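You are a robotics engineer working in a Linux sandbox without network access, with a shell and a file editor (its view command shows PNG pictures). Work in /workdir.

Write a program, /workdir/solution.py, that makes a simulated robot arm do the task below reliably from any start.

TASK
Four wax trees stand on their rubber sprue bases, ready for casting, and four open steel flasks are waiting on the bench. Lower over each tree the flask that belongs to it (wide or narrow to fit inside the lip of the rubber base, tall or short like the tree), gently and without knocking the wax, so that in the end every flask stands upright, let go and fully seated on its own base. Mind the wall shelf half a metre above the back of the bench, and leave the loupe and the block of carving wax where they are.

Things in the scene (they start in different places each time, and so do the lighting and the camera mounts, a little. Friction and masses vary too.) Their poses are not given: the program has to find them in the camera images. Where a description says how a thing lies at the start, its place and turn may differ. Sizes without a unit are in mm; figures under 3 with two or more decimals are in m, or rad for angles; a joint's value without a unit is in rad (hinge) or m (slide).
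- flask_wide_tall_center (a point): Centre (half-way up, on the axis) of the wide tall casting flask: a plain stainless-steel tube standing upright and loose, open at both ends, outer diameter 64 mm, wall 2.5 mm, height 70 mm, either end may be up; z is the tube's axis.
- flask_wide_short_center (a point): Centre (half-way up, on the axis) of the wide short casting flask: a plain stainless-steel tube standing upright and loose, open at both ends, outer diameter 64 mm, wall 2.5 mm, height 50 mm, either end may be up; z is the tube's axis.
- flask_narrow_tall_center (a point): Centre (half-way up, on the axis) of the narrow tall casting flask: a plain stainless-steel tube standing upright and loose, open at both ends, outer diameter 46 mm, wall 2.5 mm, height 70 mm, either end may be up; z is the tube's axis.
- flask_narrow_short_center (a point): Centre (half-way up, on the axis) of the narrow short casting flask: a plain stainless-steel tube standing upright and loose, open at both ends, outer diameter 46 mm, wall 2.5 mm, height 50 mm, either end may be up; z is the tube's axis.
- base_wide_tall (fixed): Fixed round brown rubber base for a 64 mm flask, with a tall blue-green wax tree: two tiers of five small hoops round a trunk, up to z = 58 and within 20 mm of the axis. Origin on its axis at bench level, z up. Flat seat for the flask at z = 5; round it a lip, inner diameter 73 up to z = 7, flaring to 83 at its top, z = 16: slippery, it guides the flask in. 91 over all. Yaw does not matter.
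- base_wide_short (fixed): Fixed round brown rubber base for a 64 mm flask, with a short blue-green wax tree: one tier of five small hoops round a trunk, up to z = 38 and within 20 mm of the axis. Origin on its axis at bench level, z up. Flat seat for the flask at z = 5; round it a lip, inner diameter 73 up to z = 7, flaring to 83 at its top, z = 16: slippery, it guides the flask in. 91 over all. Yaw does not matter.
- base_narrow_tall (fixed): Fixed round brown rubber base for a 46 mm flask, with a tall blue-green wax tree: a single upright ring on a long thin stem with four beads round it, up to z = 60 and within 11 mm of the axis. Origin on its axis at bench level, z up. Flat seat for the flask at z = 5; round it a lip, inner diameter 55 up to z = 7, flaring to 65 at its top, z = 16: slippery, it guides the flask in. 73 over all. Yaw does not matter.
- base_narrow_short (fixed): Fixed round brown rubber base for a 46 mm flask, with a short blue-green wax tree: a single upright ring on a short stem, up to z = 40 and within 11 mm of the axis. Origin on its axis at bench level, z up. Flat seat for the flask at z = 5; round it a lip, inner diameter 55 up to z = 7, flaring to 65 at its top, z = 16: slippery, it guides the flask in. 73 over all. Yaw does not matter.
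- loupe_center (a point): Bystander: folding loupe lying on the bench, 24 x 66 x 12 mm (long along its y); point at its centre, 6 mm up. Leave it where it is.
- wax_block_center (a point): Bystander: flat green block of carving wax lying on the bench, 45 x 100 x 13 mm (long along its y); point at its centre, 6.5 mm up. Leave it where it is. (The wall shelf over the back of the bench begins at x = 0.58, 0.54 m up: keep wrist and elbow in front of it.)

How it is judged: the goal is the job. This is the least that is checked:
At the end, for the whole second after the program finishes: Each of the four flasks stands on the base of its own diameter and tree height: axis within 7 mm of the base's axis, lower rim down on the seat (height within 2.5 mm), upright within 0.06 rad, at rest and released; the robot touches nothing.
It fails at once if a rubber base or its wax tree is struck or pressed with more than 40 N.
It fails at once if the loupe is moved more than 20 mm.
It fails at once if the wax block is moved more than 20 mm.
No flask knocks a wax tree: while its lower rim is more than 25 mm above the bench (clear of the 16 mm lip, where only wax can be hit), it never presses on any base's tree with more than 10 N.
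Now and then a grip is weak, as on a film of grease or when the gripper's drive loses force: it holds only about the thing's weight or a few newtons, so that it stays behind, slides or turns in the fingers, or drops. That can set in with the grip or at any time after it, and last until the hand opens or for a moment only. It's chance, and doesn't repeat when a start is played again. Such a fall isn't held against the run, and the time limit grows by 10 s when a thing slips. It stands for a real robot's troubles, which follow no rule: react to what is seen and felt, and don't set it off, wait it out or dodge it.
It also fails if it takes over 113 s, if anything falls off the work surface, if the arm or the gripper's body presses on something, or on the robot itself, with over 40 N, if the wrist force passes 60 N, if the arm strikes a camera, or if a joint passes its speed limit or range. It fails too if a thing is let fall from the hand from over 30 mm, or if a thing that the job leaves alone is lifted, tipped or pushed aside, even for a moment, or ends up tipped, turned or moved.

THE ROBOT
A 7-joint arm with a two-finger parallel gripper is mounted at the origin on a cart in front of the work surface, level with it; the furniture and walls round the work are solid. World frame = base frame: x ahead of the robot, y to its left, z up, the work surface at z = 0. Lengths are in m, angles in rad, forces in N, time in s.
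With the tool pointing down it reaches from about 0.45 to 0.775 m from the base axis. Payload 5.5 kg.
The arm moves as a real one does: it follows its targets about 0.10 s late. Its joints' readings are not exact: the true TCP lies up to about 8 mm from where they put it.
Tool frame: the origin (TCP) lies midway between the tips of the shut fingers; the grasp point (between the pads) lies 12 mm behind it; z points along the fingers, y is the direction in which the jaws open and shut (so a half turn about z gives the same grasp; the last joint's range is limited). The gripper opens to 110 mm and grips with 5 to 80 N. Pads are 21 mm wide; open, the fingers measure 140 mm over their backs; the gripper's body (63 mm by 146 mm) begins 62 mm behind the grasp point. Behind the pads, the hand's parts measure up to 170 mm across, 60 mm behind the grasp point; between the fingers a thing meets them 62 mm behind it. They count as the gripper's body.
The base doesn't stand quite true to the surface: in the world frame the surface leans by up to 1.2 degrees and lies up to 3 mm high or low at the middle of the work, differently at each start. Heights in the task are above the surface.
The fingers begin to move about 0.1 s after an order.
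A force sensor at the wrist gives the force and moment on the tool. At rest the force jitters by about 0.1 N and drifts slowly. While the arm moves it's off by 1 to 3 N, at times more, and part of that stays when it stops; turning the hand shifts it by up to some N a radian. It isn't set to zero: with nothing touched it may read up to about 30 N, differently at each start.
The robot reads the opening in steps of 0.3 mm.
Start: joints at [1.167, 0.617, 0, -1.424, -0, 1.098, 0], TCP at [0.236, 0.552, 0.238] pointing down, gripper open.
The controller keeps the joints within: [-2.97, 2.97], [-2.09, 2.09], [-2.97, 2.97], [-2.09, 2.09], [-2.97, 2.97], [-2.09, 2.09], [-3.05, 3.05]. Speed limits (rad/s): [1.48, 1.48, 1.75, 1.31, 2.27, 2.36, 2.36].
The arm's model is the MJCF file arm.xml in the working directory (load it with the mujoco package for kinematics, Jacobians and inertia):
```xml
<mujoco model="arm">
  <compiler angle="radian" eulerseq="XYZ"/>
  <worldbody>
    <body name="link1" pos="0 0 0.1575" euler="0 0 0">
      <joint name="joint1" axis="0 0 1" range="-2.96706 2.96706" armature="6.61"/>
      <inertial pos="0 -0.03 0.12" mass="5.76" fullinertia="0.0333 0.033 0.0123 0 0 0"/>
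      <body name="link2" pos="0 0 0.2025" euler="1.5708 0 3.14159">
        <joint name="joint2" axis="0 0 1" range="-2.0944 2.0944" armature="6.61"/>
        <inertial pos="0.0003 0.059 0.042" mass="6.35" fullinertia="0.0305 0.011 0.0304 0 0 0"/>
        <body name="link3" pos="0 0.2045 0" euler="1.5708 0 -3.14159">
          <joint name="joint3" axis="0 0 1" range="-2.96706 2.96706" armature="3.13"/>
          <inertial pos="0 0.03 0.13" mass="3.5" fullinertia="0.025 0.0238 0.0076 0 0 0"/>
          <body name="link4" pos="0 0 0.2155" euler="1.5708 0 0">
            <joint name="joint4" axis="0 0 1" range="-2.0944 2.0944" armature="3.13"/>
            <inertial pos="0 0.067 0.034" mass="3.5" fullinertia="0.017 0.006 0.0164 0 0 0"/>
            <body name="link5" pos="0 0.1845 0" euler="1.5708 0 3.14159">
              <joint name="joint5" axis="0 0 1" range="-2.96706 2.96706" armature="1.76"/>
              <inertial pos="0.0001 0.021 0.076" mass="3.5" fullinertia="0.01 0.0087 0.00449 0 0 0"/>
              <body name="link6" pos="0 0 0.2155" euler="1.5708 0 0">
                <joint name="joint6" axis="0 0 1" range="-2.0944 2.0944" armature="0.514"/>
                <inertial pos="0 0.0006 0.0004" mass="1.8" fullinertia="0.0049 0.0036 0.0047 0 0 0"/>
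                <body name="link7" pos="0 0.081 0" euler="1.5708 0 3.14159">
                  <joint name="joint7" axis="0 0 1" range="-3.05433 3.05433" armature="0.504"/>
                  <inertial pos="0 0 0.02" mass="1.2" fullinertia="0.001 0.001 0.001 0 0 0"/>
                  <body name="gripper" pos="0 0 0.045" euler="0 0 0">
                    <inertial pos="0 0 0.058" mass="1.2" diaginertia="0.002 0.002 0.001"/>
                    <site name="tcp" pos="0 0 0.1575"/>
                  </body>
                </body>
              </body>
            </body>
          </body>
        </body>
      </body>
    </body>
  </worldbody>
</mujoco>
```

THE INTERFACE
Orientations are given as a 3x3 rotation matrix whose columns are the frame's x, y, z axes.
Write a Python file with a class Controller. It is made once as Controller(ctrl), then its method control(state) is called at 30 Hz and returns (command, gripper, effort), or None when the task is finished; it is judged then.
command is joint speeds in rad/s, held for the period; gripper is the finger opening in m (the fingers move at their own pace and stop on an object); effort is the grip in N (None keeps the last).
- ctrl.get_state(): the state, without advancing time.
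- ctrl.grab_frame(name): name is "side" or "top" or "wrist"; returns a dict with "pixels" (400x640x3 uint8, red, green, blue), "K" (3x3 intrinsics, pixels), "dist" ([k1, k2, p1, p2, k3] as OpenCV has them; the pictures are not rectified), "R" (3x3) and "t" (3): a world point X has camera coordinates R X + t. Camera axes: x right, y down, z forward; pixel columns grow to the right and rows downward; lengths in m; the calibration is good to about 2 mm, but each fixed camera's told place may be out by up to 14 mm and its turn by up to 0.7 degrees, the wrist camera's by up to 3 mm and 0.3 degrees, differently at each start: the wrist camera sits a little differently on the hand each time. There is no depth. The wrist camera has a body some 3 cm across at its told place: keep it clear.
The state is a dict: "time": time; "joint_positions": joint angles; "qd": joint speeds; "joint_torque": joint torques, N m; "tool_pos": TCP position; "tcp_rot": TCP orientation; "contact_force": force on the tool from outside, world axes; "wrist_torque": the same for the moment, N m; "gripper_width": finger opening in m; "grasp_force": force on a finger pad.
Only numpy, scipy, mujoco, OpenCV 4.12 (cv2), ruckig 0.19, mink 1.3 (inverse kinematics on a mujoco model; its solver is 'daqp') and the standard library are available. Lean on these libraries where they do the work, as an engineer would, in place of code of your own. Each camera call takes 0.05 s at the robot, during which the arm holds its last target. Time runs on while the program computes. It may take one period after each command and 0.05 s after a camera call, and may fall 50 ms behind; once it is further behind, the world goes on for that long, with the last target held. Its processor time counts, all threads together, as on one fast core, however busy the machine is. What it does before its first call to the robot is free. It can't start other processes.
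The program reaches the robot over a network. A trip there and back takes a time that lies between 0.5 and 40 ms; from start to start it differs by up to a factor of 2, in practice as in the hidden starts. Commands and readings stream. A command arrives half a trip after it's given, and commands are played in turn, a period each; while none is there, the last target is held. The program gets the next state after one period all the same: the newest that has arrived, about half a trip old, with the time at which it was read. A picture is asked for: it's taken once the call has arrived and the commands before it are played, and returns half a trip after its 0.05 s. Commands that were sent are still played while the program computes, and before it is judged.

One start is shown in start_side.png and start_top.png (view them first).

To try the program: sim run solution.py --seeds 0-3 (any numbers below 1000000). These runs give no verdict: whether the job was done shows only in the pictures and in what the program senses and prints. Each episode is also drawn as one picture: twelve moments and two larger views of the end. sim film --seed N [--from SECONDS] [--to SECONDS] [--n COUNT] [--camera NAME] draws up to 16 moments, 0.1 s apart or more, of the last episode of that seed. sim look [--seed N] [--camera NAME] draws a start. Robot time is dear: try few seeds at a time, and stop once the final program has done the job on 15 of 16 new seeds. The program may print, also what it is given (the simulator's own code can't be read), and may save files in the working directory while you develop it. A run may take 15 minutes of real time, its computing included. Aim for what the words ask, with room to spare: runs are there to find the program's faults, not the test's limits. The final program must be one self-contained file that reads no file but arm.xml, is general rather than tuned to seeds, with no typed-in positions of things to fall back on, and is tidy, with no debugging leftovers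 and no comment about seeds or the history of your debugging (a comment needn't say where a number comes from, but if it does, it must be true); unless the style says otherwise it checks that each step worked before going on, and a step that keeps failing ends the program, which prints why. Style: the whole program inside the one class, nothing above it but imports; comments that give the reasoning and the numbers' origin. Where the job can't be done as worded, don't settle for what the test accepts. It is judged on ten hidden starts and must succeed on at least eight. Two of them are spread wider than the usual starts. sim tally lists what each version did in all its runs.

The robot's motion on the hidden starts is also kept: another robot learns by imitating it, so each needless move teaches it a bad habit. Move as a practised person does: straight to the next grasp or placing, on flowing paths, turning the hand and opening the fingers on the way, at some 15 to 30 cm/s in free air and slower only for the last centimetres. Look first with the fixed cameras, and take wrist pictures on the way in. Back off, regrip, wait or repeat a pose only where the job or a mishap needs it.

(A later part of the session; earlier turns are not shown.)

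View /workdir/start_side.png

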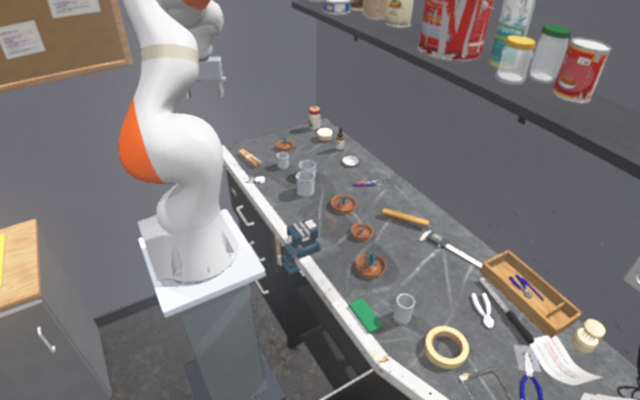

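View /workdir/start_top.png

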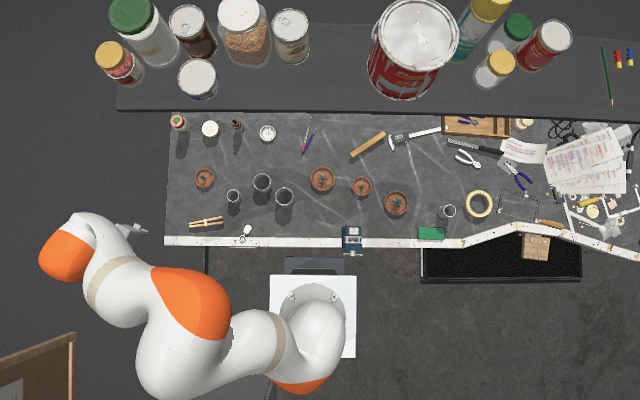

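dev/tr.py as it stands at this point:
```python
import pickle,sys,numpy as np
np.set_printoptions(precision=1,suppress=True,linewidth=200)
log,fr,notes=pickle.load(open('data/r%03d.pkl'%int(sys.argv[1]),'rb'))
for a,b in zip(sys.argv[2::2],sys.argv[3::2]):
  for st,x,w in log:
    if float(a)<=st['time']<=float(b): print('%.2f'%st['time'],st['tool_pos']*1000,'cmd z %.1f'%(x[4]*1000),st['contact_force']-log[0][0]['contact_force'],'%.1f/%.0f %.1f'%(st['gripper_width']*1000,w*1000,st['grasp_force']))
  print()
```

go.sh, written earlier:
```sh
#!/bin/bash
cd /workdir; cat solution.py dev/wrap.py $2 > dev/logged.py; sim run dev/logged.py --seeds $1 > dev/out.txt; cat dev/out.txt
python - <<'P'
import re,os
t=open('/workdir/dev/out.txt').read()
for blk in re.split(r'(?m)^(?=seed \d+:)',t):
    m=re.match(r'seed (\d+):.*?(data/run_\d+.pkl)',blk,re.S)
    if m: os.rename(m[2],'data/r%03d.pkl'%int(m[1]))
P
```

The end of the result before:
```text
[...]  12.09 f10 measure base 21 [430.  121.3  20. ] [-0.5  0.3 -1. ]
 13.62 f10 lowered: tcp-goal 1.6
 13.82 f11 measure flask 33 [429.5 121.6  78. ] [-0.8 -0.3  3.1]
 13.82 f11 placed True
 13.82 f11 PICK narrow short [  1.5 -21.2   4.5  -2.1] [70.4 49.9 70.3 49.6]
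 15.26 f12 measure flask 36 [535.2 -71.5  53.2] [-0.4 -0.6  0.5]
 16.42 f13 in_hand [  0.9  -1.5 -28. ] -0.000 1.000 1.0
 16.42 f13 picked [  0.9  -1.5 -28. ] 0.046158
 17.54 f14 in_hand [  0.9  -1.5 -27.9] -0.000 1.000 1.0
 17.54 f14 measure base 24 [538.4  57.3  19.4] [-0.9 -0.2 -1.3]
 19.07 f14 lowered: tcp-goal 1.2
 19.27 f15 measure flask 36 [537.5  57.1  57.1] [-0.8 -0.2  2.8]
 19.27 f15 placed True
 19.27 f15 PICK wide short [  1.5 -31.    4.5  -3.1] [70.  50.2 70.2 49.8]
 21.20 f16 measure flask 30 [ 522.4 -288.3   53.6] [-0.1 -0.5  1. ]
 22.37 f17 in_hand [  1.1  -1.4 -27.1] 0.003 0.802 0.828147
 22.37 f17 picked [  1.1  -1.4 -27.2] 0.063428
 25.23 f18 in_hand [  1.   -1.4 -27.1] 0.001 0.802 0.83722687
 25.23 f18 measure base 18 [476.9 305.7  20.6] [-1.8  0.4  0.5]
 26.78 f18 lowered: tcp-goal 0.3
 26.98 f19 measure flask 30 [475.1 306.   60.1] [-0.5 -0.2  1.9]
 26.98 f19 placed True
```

```bash
cd /workdir; python dev/tr.py 2 2.6 3.7 18.85 19.9 15.8 16.5;python dev/tr.py 6 7.0 7.8;  python dev/tr.py 5 14.9 16.7
```

View /workdir/pics/film_24_2.png

```text
2.61 [447.1 342.1  41. ] cmd z 40.9 [ 0.   0.  -0.1] 68.1/0 0.0
2.64 [447.1 342.1  40.9] cmd z 40.9 [ 0.  -0.1  0. ] 63.1/0 0.0
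2.67 [447.1 342.1  40.9] cmd z 40.9 [-0.1 -0.  -0. ] 53.7/0 0.0
2.71 [447.1 342.1  40.9] cmd z 40.9 [ 0.3  0.1 -0.4] 46.5/0 12.0
2.83 [447.1 342.1  40.9] cmd z 41.2 [-0.   0.   0.1] 46.5/0 12.0
2.87 [447.2 342.1  40.9] cmd z 41.9 [-0.  -0.1  0.1] 46.5/0 11.8
2.90 [447.1 342.1  40.9] cmd z 43.3 [ 0.  -0.1 -0.4] 46.5/0 11.5
2.93 [447.1 342.1  41. ] cmd z 45.5 [ 0.3 -0.1 -1.4] 46.5/0 11.4
2.97 [447.1 342.1  41.2] cmd z 48.8 [ 0.2 -0.2 -1.6] 46.5/0 11.4
3.00 [447.1 342.   41.7] cmd z 53.0 [ 0.3 -0.3 -2. ] 46.5/0 11.4
3.03 [447.1 342.   42.8] cmd z 58.3 [ 0.3 -0.3 -2.2] 46.5/0 11.4
3.07 [447.  342.   44.7] cmd z 64.5 [-0.1 -0.  -2.3] 45.5/0 11.2
3.10 [447.  342.   47.3] cmd z 71.7 [ 0.3  0.3 -3.4] 44.9/0 11.5
3.13 [446.9 342.   50.8] cmd z 79.5 [ 0.2 -0.1 -2.9] 44.6/0 11.3
3.17 [446.9 342.   55.3] cmd z 87.7 [ 0.6 -0.1 -3.2] 44.6/0 11.4
3.20 [446.9 342.   60.8] cmd z 96.2 [-0.4 -0.5 -2.8] 44.6/0 11.4
3.23 [447.  341.9  67.2] cmd z 104.7 [ 0.4 -1.5 -3.4] 44.6/0 11.4
3.27 [446.9 341.9  74.3] cmd z 112.9 [-0.2  0.1 -3. ] 44.6/0 11.4
3.30 [446.7 341.7  82. ] cmd z 120.7 [ 1.4 -0.5 -0.7] 32.7/0 0.0
3.33 [446.3 341.1  90.1] cmd z 127.9 [ 1.3  0.  -0.3] 16.0/0 0.0
3.37 [445.7 340.1  98.3] cmd z 134.1 [0.1 0.7 0.4] 8.2/0 0.0
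3.40 [444.8 338.4 106.6] cmd z 139.4 [0.1 1.6 0.9] 4.1/0 0.0
3.43 [443.9 335.9 114.4] cmd z 143.7 [-0.5  2.5  1.2] 1.9/0 0.0
3.47 [443.1 332.6 121.9] cmd z 146.9 [-1.6  1.7  1.7] 0.9/0 0.0
3.50 [442.5 328.7 128.6] cmd z 149.2 [-0.7  1.3  2. ] 0.6/0 0.0
3.53 [442.2 324.3 134.5] cmd z 150.5 [1.1 1.  2.3] 0.6/0 0.0
3.57 [442.  319.6 139.5] cmd z 150.8 [-0.2  0.8  2.2] 0.6/0 0.0
3.60 [441.9 314.9 143.4] cmd z 150.0 [-0.4 -0.5  2.4] 0.6/0 0.0
3.63 [441.9 310.3 146.5] cmd z 148.3 [-0.3 -1.4  2.2] 0.6/0 0.0
3.67 [441.9 306.1 148.5] cmd z 145.6 [-0.2 -2.4  2.6] 0.6/0 0.0
3.70 [441.9 302.5 149.5] cmd z 141.8 [-0.  -2.3  2.4] 0.6/0 0.0

18.85 [515.7  73.   24.2] cmd z 24.2 [-0.6 -0.7  0.1] 81.3/0 0.0
18.88 [515.7  73.   24.2] cmd z 24.2 [-0.7 -0.7 -0. ] 71.9/0 0.0
18.92 [515.7  73.   24.2] cmd z 24.2 [-0.2 -0.8  0.3] 64.1/0 12.0
19.03 [515.7  73.   24.2] cmd z 24.5 [-1.  -0.8  0.7] 64.1/0 12.0
19.07 [515.7  73.   24.2] cmd z 25.2 [-1.  -0.8  0.7] 64.1/0 12.0
19.10 [515.7  73.   24.2] cmd z 26.5 [-0.9 -0.8 -0. ] 64.1/0 12.0
19.13 [515.6  72.9  24.2] cmd z 28.8 [-0.7 -0.6 -1.7] 64.1/0 12.0
19.17 [515.6  73.   24.5] cmd z 32.0 [-0.8 -0.7 -2. ] 64.1/0 12.0
19.20 [515.6  73.   25. ] cmd z 36.3 [-1.  -0.9 -2.6] 64.1/0 12.0
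19.23 [515.6  73.   26.1] cmd z 41.5 [-0.7 -1.1 -3. ] 64.1/0 12.0
19.27 [515.5  73.   27.9] cmd z 47.8 [-0.8 -1.4 -3.4] 64.1/0 12.0
19.30 [515.4  73.   30.5] cmd z 54.8 [-0.5 -1.  -3.6] 64.1/0 12.0
19.33 [515.5  73.   34.1] cmd z 62.4 [-0.9 -1.  -3.9] 64.1/0 12.0
19.37 [515.4  72.9  38.6] cmd z 70.4 [-0.7 -0.5 -4. ] 64.1/0 12.0
19.40 [515.4  73.   44. ] cmd z 78.5 [-1.1 -0.5 -3.9] 64.1/0 12.0
19.43 [515.5  72.9  50.3] cmd z 86.5 [-1.2 -0.2 -4.4] 64.1/0 12.0
19.47 [515.5  72.9  57.3] cmd z 94.2 [-0.5 -0.5 -2.4] 64.1/0 12.0
19.50 [515.5  72.7  64.8] cmd z 101.4 [ 0.2 -1.4 -2.2] 62.8/0 13.8
19.53 [515.2  72.2  72.6] cmd z 107.8 [ 0.4 -0.2 -1.4] 62.2/0 12.6
19.57 [514.7  71.1  80.4] cmd z 113.3 [ 0.8  0.1 -1.3] 62.2/0 12.0
19.60 [514.   69.3  88.1] cmd z 117.7 [0.  0.1 0.2] 55.6/0 0.0
19.63 [512.8  66.7  95.5] cmd z 121.2 [0.8 0.1 0.8] 29.2/0 0.0
19.67 [511.2  63.1 102.3] cmd z 123.7 [0.9 1.  1.7] 14.4/0 0.0
19.70 [509.   58.6 108.3] cmd z 125.1 [-0.2  1.2  1.5] 7.2/0 0.0
19.73 [506.5  53.2 113.4] cmd z 125.6 [-0.5  1.1  2.7] 3.5/0 0.0
19.77 [503.7  46.9 117.6] cmd z 125.1 [-0.4  0.6  2.6] 1.9/0 0.0
19.80 [500.7  39.9 120.8] cmd z 123.6 [-0.7  0.   2.7] 0.9/0 0.0
19.83 [497.8  32.5 123. ] cmd z 121.1 [-1.3 -1.   2.2] 0.6/0 0.0
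19.87 [495.   24.8 124.2] cmd z 117.8 [-2.1  0.1  2. ] 0.6/0 0.0
19.90 [492.7  17.1 124.4] cmd z 113.9 [-3.7 -0.4  2.1] 0.6/0 0.0

15.81 [442.2 230.9  80.2] cmd z 54.5 [-0.8  0.  -2.4] 63.4/0 12.0
15.84 [442.2 230.9  73.5] cmd z 52.0 [-0.8 -0.7 -3.2] 63.4/0 12.0
15.88 [442.  230.8  67.4] cmd z 50.3 [-0.9 -0.6 -3.6] 63.4/0 12.0
15.91 [442.  230.8  62.3] cmd z 49.2 [-0.2  0.1 -4.1] 63.4/0 12.0
15.94 [442.  230.8  58.2] cmd z 48.4 [ 0.4 -0.2 -3.8] 63.4/0 12.0
15.97 [441.9 230.8  54.9] cmd z 47.7 [-0.2 -1.  -4. ] 63.4/0 12.0
16.01 [442.  230.8  52.5] cmd z 47.1 [-0.6 -1.2 -3.4] 63.4/0 12.0
16.04 [442.  230.8  50.7] cmd z 46.4 [-0.8 -1.1 -3. ] 63.7/0 5.0
16.07 [442.  230.8  49.4] cmd z 45.8 [-0.9 -0.6 -2.8] 63.7/0 5.0
16.11 [442.  230.8  48.5] cmd z 45.1 [-1.3 -0.8 -2.5] 63.7/0 5.0
16.14 [442.1 230.8  47.7] cmd z 44.4 [-1.1 -0.7 -2.1] 63.7/0 5.0
16.18 [442.1 230.8  46.9] cmd z 43.8 [-1.  -0.8 -2.2] 63.7/0 5.0
16.21 [442.1 230.8  46.3] cmd z 43.1 [-0.5 -0.9 -2.1] 63.7/0 5.0
16.24 [442.1 230.8  45.5] cmd z 42.4 [-0.5 -1.  -1.9] 63.7/0 5.0
16.27 [442.2 230.9  44.9] cmd z 41.8 [-0.8 -1.1 -2. ] 63.7/0 5.0
16.31 [442.1 230.9  44.2] cmd z 41.1 [-2.2 -2.3  5.5] 63.7/80 5.0
16.34 [442.2 230.9  43.6] cmd z 40.7 [-1.3 -3.1  7.7] 63.7/80 5.0
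16.38 [442.2 230.8  43. ] cmd z 40.7 [-1.8 -2.3 10.8] 63.7/80 5.0
16.41 [442.3 230.9  42.5] cmd z 40.9 [-1.4 -2.2 10.8] 63.7/80 5.0
16.44 [442.3 230.9  41.9] cmd z 41.2 [-1.4 -1.7 10.4] 63.7/80 5.0
16.48 [442.3 230.9  41.4] cmd z 41.3 [-0.5 -0.9 -0.5] 68.5/80 0.0

7.02 [ 363.  -348.1   75.3] cmd z 54.9 [ 2.  -2.7 -3.5] 62.5/0 12.0
7.05 [ 363.  -348.1   69.7] cmd z 53.5 [ 1.9 -2.  -3.4] 62.5/0 12.0
7.08 [ 363.  -348.    64.8] cmd z 52.6 [ 1.6 -2.6 -3.8] 62.5/0 12.0
7.12 [ 363.  -348.    60.9] cmd z 51.9 [ 1.9 -2.1 -3.8] 62.5/0 12.0
7.15 [ 362.9 -347.9   57.9] cmd z 51.5 [ 2.3 -2.9 -3.8] 62.5/0 12.0
7.18 [ 362.9 -348.    55.8] cmd z 51.0 [ 2.6 -2.7 -3.7] 62.5/0 5.0
7.22 [ 362.9 -348.    54.1] cmd z 50.3 [ 2.3 -2.7 -3.4] 62.5/0 5.0
7.25 [ 362.9 -348.    53. ] cmd z 49.7 [ 2.1 -2.6 -3.2] 62.5/0 5.0
7.28 [ 363.  -348.    52.2] cmd z 49.0 [ 2.3 -2.9 -2.2] 62.5/0 5.0
7.32 [ 363.  -348.    51.5] cmd z 48.3 [ 2.  -2.3 -1.8] 62.5/0 5.0
7.35 [ 363.1 -348.1   50.9] cmd z 47.7 [ 2.  -2.6 -1.7] 62.5/0 5.0
7.38 [ 363.1 -348.1   50.2] cmd z 47.0 [ 2.3 -2.7 -1.9] 62.5/0 5.0
7.42 [ 363.  -348.1   49.6] cmd z 46.3 [ 2.3 -2.4 -1.8] 62.5/0 5.0
7.45 [ 363.1 -348.1   48.9] cmd z 45.7 [ 2.1 -2.6 -1.9] 62.5/0 5.0
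7.48 [ 363.  -348.1   48.3] cmd z 45.0 [ 2.5 -3.2 -2.2] 62.5/0 5.0
7.52 [ 363.1 -348.1   47.6] cmd z 44.3 [ 2.3 -3.1 -2.3] 62.5/0 5.0
7.55 [ 363.1 -348.1   46.9] cmd z 43.7 [ 2.1 -3.  -2.3] 62.5/0 5.0
7.58 [ 363.1 -348.1   46.3] cmd z 43.0 [ 2.7 -2.6  3.1] 62.5/80 5.0
7.62 [ 363.2 -348.1   45.7] cmd z 42.6 [ 1.9 -1.4  9.4] 62.5/80 5.0
7.65 [ 363.2 -348.1   45.1] cmd z 42.6 [ 1.6 -0.6  9.7] 62.5/80 5.0
7.68 [ 363.2 -348.1   44.5] cmd z 42.8 [ 2.  -0.4  9.6] 62.5/80 5.0
7.72 [ 363.2 -348.2   43.9] cmd z 43.1 [ 1.9 -0.6 10. ] 62.5/80 5.0
7.75 [ 363.2 -348.1   43.3] cmd z 43.2 [ 2.  -2.4 -0.3] 65.3/80 0.0
7.78 [ 363.1 -348.1   43. ] cmd z 43.2 [ 2.2 -2.5 -0.4] 72.5/80 0.0

14.93 [555.5 -59.7  20.6] cmd z 20.6 [ 1.1 -0.2  0.3] 53.7/0 0.0
14.96 [555.4 -59.7  20.6] cmd z 20.6 [ 2.6  0.1 -0.3] 46.5/0 12.0
15.07 [555.4 -59.8  20.5] cmd z 20.9 [ 0.9 -0.1  0.3] 46.5/0 12.0
15.11 [555.4 -59.8  20.6] cmd z 21.6 [ 0.9 -0.1  0.2] 46.5/0 12.0
15.14 [555.4 -59.8  20.6] cmd z 22.9 [ 1.  -0.1 -0.3] 46.5/0 12.0
15.18 [555.4 -59.7  20.6] cmd z 25.2 [ 1.1 -0.  -1.7] 46.5/0 12.0
15.21 [555.4 -59.8  20.8] cmd z 28.4 [ 0.9 -0.1 -2.3] 46.5/0 12.0
15.24 [555.4 -59.7  21.4] cmd z 32.7 [ 0.8  0.  -2.5] 46.5/0 12.0
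15.28 [555.3 -59.8  22.5] cmd z 37.9 [ 0.9 -0.4 -3.6] 46.5/0 12.0
15.31 [555.2 -59.7  24.2] cmd z 44.2 [ 1.2 -0.3 -4.3] 46.5/0 12.0
15.34 [555.2 -59.7  26.9] cmd z 51.2 [ 1.6  0.3 -4.8] 46.5/0 12.0
15.38 [555.2 -59.7  30.4] cmd z 58.8 [ 1.5  0.3 -4.4] 46.5/0 12.0
15.41 [555.2 -59.7  34.9] cmd z 66.7 [ 1.1 -0.2 -4.2] 46.5/0 12.0
15.44 [555.2 -59.7  40.4] cmd z 74.8 [ 0.9  0.  -4. ] 46.5/0 12.0
15.47 [555.2 -59.7  46.7] cmd z 82.8 [ 0.2  0.5 -3.6] 46.5/0 12.0
15.51 [555.2 -59.8  53.6] cmd z 90.5 [ 1.3  0.3 -4.4] 46.5/0 12.0
15.54 [555.  -60.   61.1] cmd z 97.7 [ 1.1  1.4 -3.3] 46.5/0 12.0
15.57 [554.5 -60.6  68.9] cmd z 104.1 [ 1.5  1.2 -2.8] 46.5/0 12.0
15.61 [553.5 -61.5  76.7] cmd z 109.5 [ 1.7  1.8 -2.1] 46.5/0 12.0
15.64 [552.  -63.4  84.4] cmd z 114.0 [ 2.   1.2 -0.5] 46.5/0 12.0
15.68 [550.1 -66.   91.8] cmd z 117.4 [ 2.   0.7 -1.2] 45.5/0 12.0
15.71 [547.8 -69.6  98.5] cmd z 119.9 [ 2.1  2.1 -1.7] 45.5/0 12.0
15.74 [545.2 -74.1 104.5] cmd z 121.4 [ 1.3  2.5 -0.7] 45.5/0 12.0
15.78 [542.5 -79.6 109.6] cmd z 122.2 [ 2.1  1.9 -0.2] 45.5/0 12.0
15.81 [539.9 -86.1 113.8] cmd z 122.5 [1.8 1.2 0.1] 45.5/0 12.0
15.84 [537.1 -93.4 117. ] cmd z 122.6 [ 2.2  0.1 -0. ] 45.5/0 12.0
15.88 [ 534.4 -101.3  119.3] cmd z 122.6 [ 1.9  0.5 -0.5] 45.5/0 12.0
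15.91 [ 531.6 -109.8  120.8] cmd z 122.6 [ 0.6  0.2 -0.3] 45.5/0 12.0
15.94 [ 528.7 -118.5  121.7] cmd z 122.6 [ 1.1  0.3 -0.9] 45.5/0 12.0
15.97 [ 525.9 -127.3  122.2] cmd z 122.6 [ 0.4 -0.5 -0.8] 45.5/0 12.0
16.01 [ 523.2 -136.3  122.4] cmd z 122.6 [ 1.2 -0.4 -1.3] 45.5/0 12.0
16.04 [ 520.3 -145.3  122.5] cmd z 122.6 [ 1.2  0.4 -1.5] 45.5/0 12.0
16.07 [ 517.4 -154.2  122.5] cmd z 122.6 [ 1.6 -0.4 -1.1] 45.5/0 12.0
16.11 [ 514.6 -163.2  122.6] cmd z 122.6 [ 1.4 -0.5 -1.2] 45.5/0 12.0
16.14 [ 511.8 -172.2  122.6] cmd z 122.6 [ 1.6 -0.2 -1.2] 45.5/0 12.0
16.18 [ 509.  -181.2  122.6] cmd z 122.6 [ 1.1 -0.4 -1.6] 45.5/0 12.0
16.21 [ 506.2 -190.2  122.6] cmd z 122.6 [ 1.8 -0.5 -1.9] 45.5/0 12.0
16.24 [ 503.4 -199.2  122.5] cmd z 122.6 [ 1.9 -0.6 -2.2] 45.5/0 12.0
16.27 [ 500.7 -208.2  122.6] cmd z 122.6 [ 2.8 -0.8 -1.8] 45.5/0 12.0
16.31 [ 497.8 -217.2  122.6] cmd z 122.6 [ 2.1 -0.5 -1.6] 45.5/0 12.0
16.34 [ 495.1 -226.2  122.6] cmd z 122.6 [ 1.3  0.  -0.7] 45.5/0 12.0
16.38 [ 492.3 -235.2  122.6] cmd z 122.6 [ 2.2  0.5 -1.3] 45.5/0 12.0
16.41 [ 489.5 -244.2  122.6] cmd z 122.6 [ 1.9 -1.  -0.8] 45.5/0 12.0
16.44 [ 486.7 -253.2  122.6] cmd z 122.6 [ 2.3 -0.2 -2.2] 45.5/0 12.0
16.48 [ 483.9 -262.2  122.6] cmd z 122.6 [ 2.9  0.2 -1.7] 45.5/0 12.0
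16.51 [ 481.1 -271.2  122.6] cmd z 122.6 [ 2.   0.3 -1.1] 45.5/0 12.0
16.54 [ 478.3 -280.2  122.6] cmd z 122.6 [ 2.3 -0.  -2.3] 45.5/0 12.0
16.57 [ 475.5 -289.1  122.5] cmd z 122.6 [ 2.7  0.  -4.3] 45.5/0 12.0
16.61 [ 472.7 -298.   122.6] cmd z 122.6 [ 3.  -1.  -2.9] 45.5/0 12.0
16.64 [ 470.  -306.6  122.6] cmd z 122.6 [ 1.3 -1.  -0.7] 45.5/0 12.0
16.68 [ 467.1 -314.8  122.6] cmd z 122.6 [ 2.3 -2.4 -1.7] 45.5/0 12.0
```

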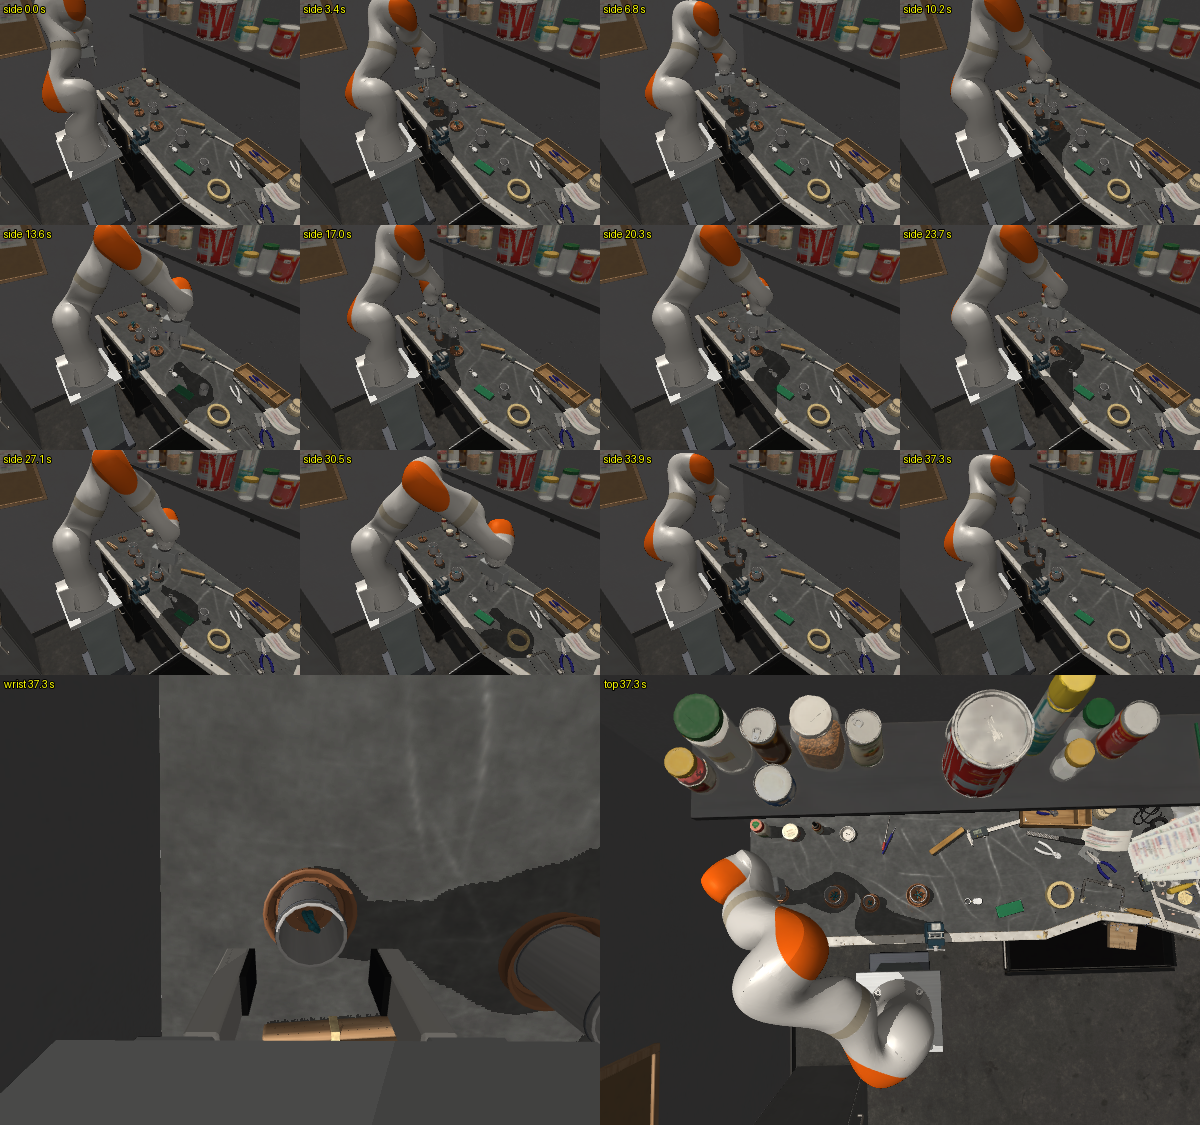

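```bash
cd /workdir; cat > dev/peaks.py <<'E'
import pickle,sys,numpy as np
for a in sys.argv[1:]:
    log=pickle.load(open('data/r%03d.pkl'%int(a),'rb'))[0]
    F=np.array([l[0]['contact_force'] for l in log]);F=np.linalg.norm(F-F[0],axis=1);T=np.array([l[0]['time'] for l in log])
    o=[]
    for k in range(6):
        i=F.argmax();o.append((round(T[i],2),round(F[i],1)));F[abs(T-T[i])<1]=0
    print(a,' '.join('%.2f:%.0f'%x for x in sorted(o)))
E
python dev/peaks.py 1 2 3 4 5 6
cat > dev/drop.py <<'E'

_B2=Controller
class Controller(_B2):
    def _job(s):
        s._survey()
        rng=np.random.default_rng(int(abs(s.top.C[0])*1e6))
        for k in range(4):
            f=s._next_flask();held=yield from s._pick(f)
            others=[t for t in s.bases+s.flasks if t is not f and not t.done]
            here=s._point(f)
            o=min((t for t in others if t.is_base),key=lambda t:abs(np.linalg.norm(s._point(t)-here)-0.2))
            p=s._point(o)+np.r_[rng.normal(0,0.02,2),0];d=(p-here)*[1,1,0];d/=np.linalg.norm(d)
            z=s._height();s._aim_height(0.078+s._length(f)-s._depth(f))
            while s._height()<z+0.05: yield
            s._aim_across(p+0.06*d,s.across.inp.current_position[2])
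            while (p-s.state['tool_pos'])@d>0.065: yield
            s.opening=0.11
            yield from s._wait(0.3)
            s._aim_height(0.15);s._aim_across(p+0.02*d,np.pi+np.arctan2(p[1],p[0]))
            yield from s._arrive();yield from s._wait(0.5)
            s._view('wrist');s.say('DROP',s._name(f),p*1000);print(len(s.frames)-1,s._name(f),p*1000);s._view('top')
            f.done=True;s.floor=0.12
        s._aim_across(np.array([0.25,0.55]),4.3);yield from s._arrive();s._view('top');s._view('side')
E
dev/go.sh 20-22 dev/drop.py
```

```text
1 5.08:12 12.70:29 14.36:8 15.77:9 18.68:28 25.74:29
2 1.16:9 9.29:11 11.57:6 16.38:11 25.50:28 34.72:27
3 1.18:10 7.19:23 14.72:10 17.28:7 20.61:10 25.68:11
4 1.48:9 5.44:9 12.18:10 18.02:24 24.34:9 25.51:9
5 1.56:8 5.63:23 12.19:23 18.09:22 19.89:6 25.42:22
6 1.12:9 7.72:10 10.23:9 13.36:24 18.93:25 26.52:24
seed 20: ran (28.12 s, 0.22 s of it while the program computed)
  peaks (forces smoothed over 0.04 s; joint_speed as a share of its limit): {'wrist_N': 5.37, 'joint_speed': 0.85}
  printed:
    6 wide short [ 407.5 -306.6   23.8]
    10 narrow short [ 388.5 -291.1   23.7]
    14 narrow tall [ 382.1 -303.3   23.2]
    18 wide tall [486.8  66.1  19.3]
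    data/run_224994.pkl [True, True, True, True] [0, 0, 0, 0]
seed 21: ran (29.22 s, 0.24 s of it while the program computed)
  peaks (forces smoothed over 0.04 s; joint_speed as a share of its limit): {'wrist_N': 5.44, 'joint_speed': 0.63}
  printed:
    6 narrow short [464.2  41.1  17.8]
    10 wide short [ 497.  -220.    19.7]
    14 narrow tall [ 521.1 -230.9   19.7]
    18 wide tall [493.8  70.9  17.9]
    data/run_588917.pkl [True, True, True, True] [0, 0, 0, 0]
seed 22: ran (27.15 s, 0.24 s of it while the program computed)
  peaks (forces smoothed over 0.04 s; joint_speed as a share of its limit): {'wrist_N': 6.03, 'joint_speed': 0.69}
  printed:
    6 wide tall [556.5 190.8  12.2]
    10 wide short [460.  -61.1  13.3]
    14 narrow short [ 490.1 -192.1   12.7]
    18 narrow tall [ 510.2 -199.6   13.5]
    data/run_423774.pkl [True, True, True, True] [0, 0, 0, 0]
seed 20 drawn, picture: /workdir/pics/film_27_20.png
seed 21 drawn, picture: /workdir/pics/film_27_21.png
seed 22 drawn, picture: /workdir/pics/film_27_22.png
3 run
```

```bash
cd /workdir; python - <<'E'
import pickle,cv2,numpy as np
ims=[];t=[]
for s in (20,21,22):
    fr=pickle.load(open('data/r%03d.pkl'%s,'rb'))[1]
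    ims.append(np.vstack([fr[i][2]['pixels'] for i in (6,10,14,18)]))
    t.append(cv2.resize(fr[20][2]['pixels'][110:260,160:500],None,fx=3,fy=3,interpolation=cv2.INTER_CUBIC))
cv2.imwrite('pics/a.png',np.hstack(ims)[...,::-1]);cv2.imwrite('pics/b.png',np.vstack(t)[...,::-1])
E
python dev/tr.py 1 12.3 13.1
```

View /workdir/pics/a.png

View /workdir/pics/b.png

```text
12.30 [ 434.3 -288.7   46.7] cmd z 33.5 [-3.9 -0.5 -3. ] 45.8/0 12.0
12.33 [ 434.3 -288.7   42.5] cmd z 32.6 [-3.9 -1.1 -3.5] 45.8/0 12.0
12.37 [ 434.3 -288.7   39.1] cmd z 31.9 [-4.6 -0.8 -3.4] 45.8/0 12.0
12.40 [ 434.3 -288.7   36.7] cmd z 31.3 [-4.2 -0.9 -2.3] 45.8/0 12.0
12.43 [ 434.2 -288.7   34.8] cmd z 30.6 [-4.5 -0.9 -2.2] 45.8/0 12.0
12.47 [ 434.3 -288.7   33.5] cmd z 29.9 [-4.6 -0.3 -1.6] 45.8/0 12.0
12.50 [ 434.3 -288.7   32.5] cmd z 29.3 [-4.7 -0.4 -1.1] 45.8/0 12.0
12.53 [ 434.4 -288.7   31.7] cmd z 28.6 [-4.6 -0.6 -1.1] 45.8/0 12.0
12.57 [ 434.4 -288.7   31. ] cmd z 27.9 [-4.3 -0.5 -0.9] 45.8/0 12.0
12.60 [ 434.4 -288.8   30.3] cmd z 27.3 [-4.5 -0.3 -1. ] 45.8/0 12.0
12.63 [ 434.4 -288.7   29.6] cmd z 26.6 [-6.9  0.6 16.6] 45.8/0 12.0
12.67 [ 434.5 -288.9   29.2] cmd z 26.2 [-8.5  2.7 26.8] 45.8/0 12.0
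12.70 [ 434.6 -288.9   28.7] cmd z 26.3 [-8.1  2.5 27.5] 45.8/0 12.0
12.73 [ 434.7 -288.9   28.1] cmd z 26.8 [-7.5  2.3 26.6] 45.8/0 12.0
12.77 [ 434.8 -288.9   27.6] cmd z 27.6 [-7.3  2.2 26.4] 45.8/0 12.0
12.80 [ 434.8 -288.9   27.2] cmd z 28.5 [-6.8  2.4 25.7] 45.8/0 12.0
12.83 [ 434.8 -288.9   27.2] cmd z 29.2 [-6.8  1.9 23.7] 45.8/0 12.0
12.87 [ 434.7 -288.9   27.4] cmd z 29.5 [-4.2 -0.   6.9] 45.8/0 12.0
12.90 [ 434.7 -288.9   27.8] cmd z 29.6 [-4.2 -0.2 -1.9] 45.8/0 12.0
12.93 [ 434.5 -288.8   28.2] cmd z 29.6 [-4.4 -0.3 -1.2] 45.8/0 12.0
12.97 [ 434.4 -288.8   28.7] cmd z 29.6 [-4.5 -0.4 -0.7] 45.8/62 12.0
13.00 [ 434.4 -288.8   29.1] cmd z 29.6 [-4.4 -0.9 -0.7] 45.8/62 12.0
13.03 [ 434.5 -288.8   29.4] cmd z 29.6 [-4.4 -0.5 -0.8] 45.8/62 12.0
13.07 [ 434.5 -288.8   29.5] cmd z 29.6 [-4.4 -0.6 -1. ] 45.8/62 12.0
13.10 [ 434.4 -288.8   29.6] cmd z 29.6 [-4.5 -0.5 -0.5] 46.2/62 0.2
```

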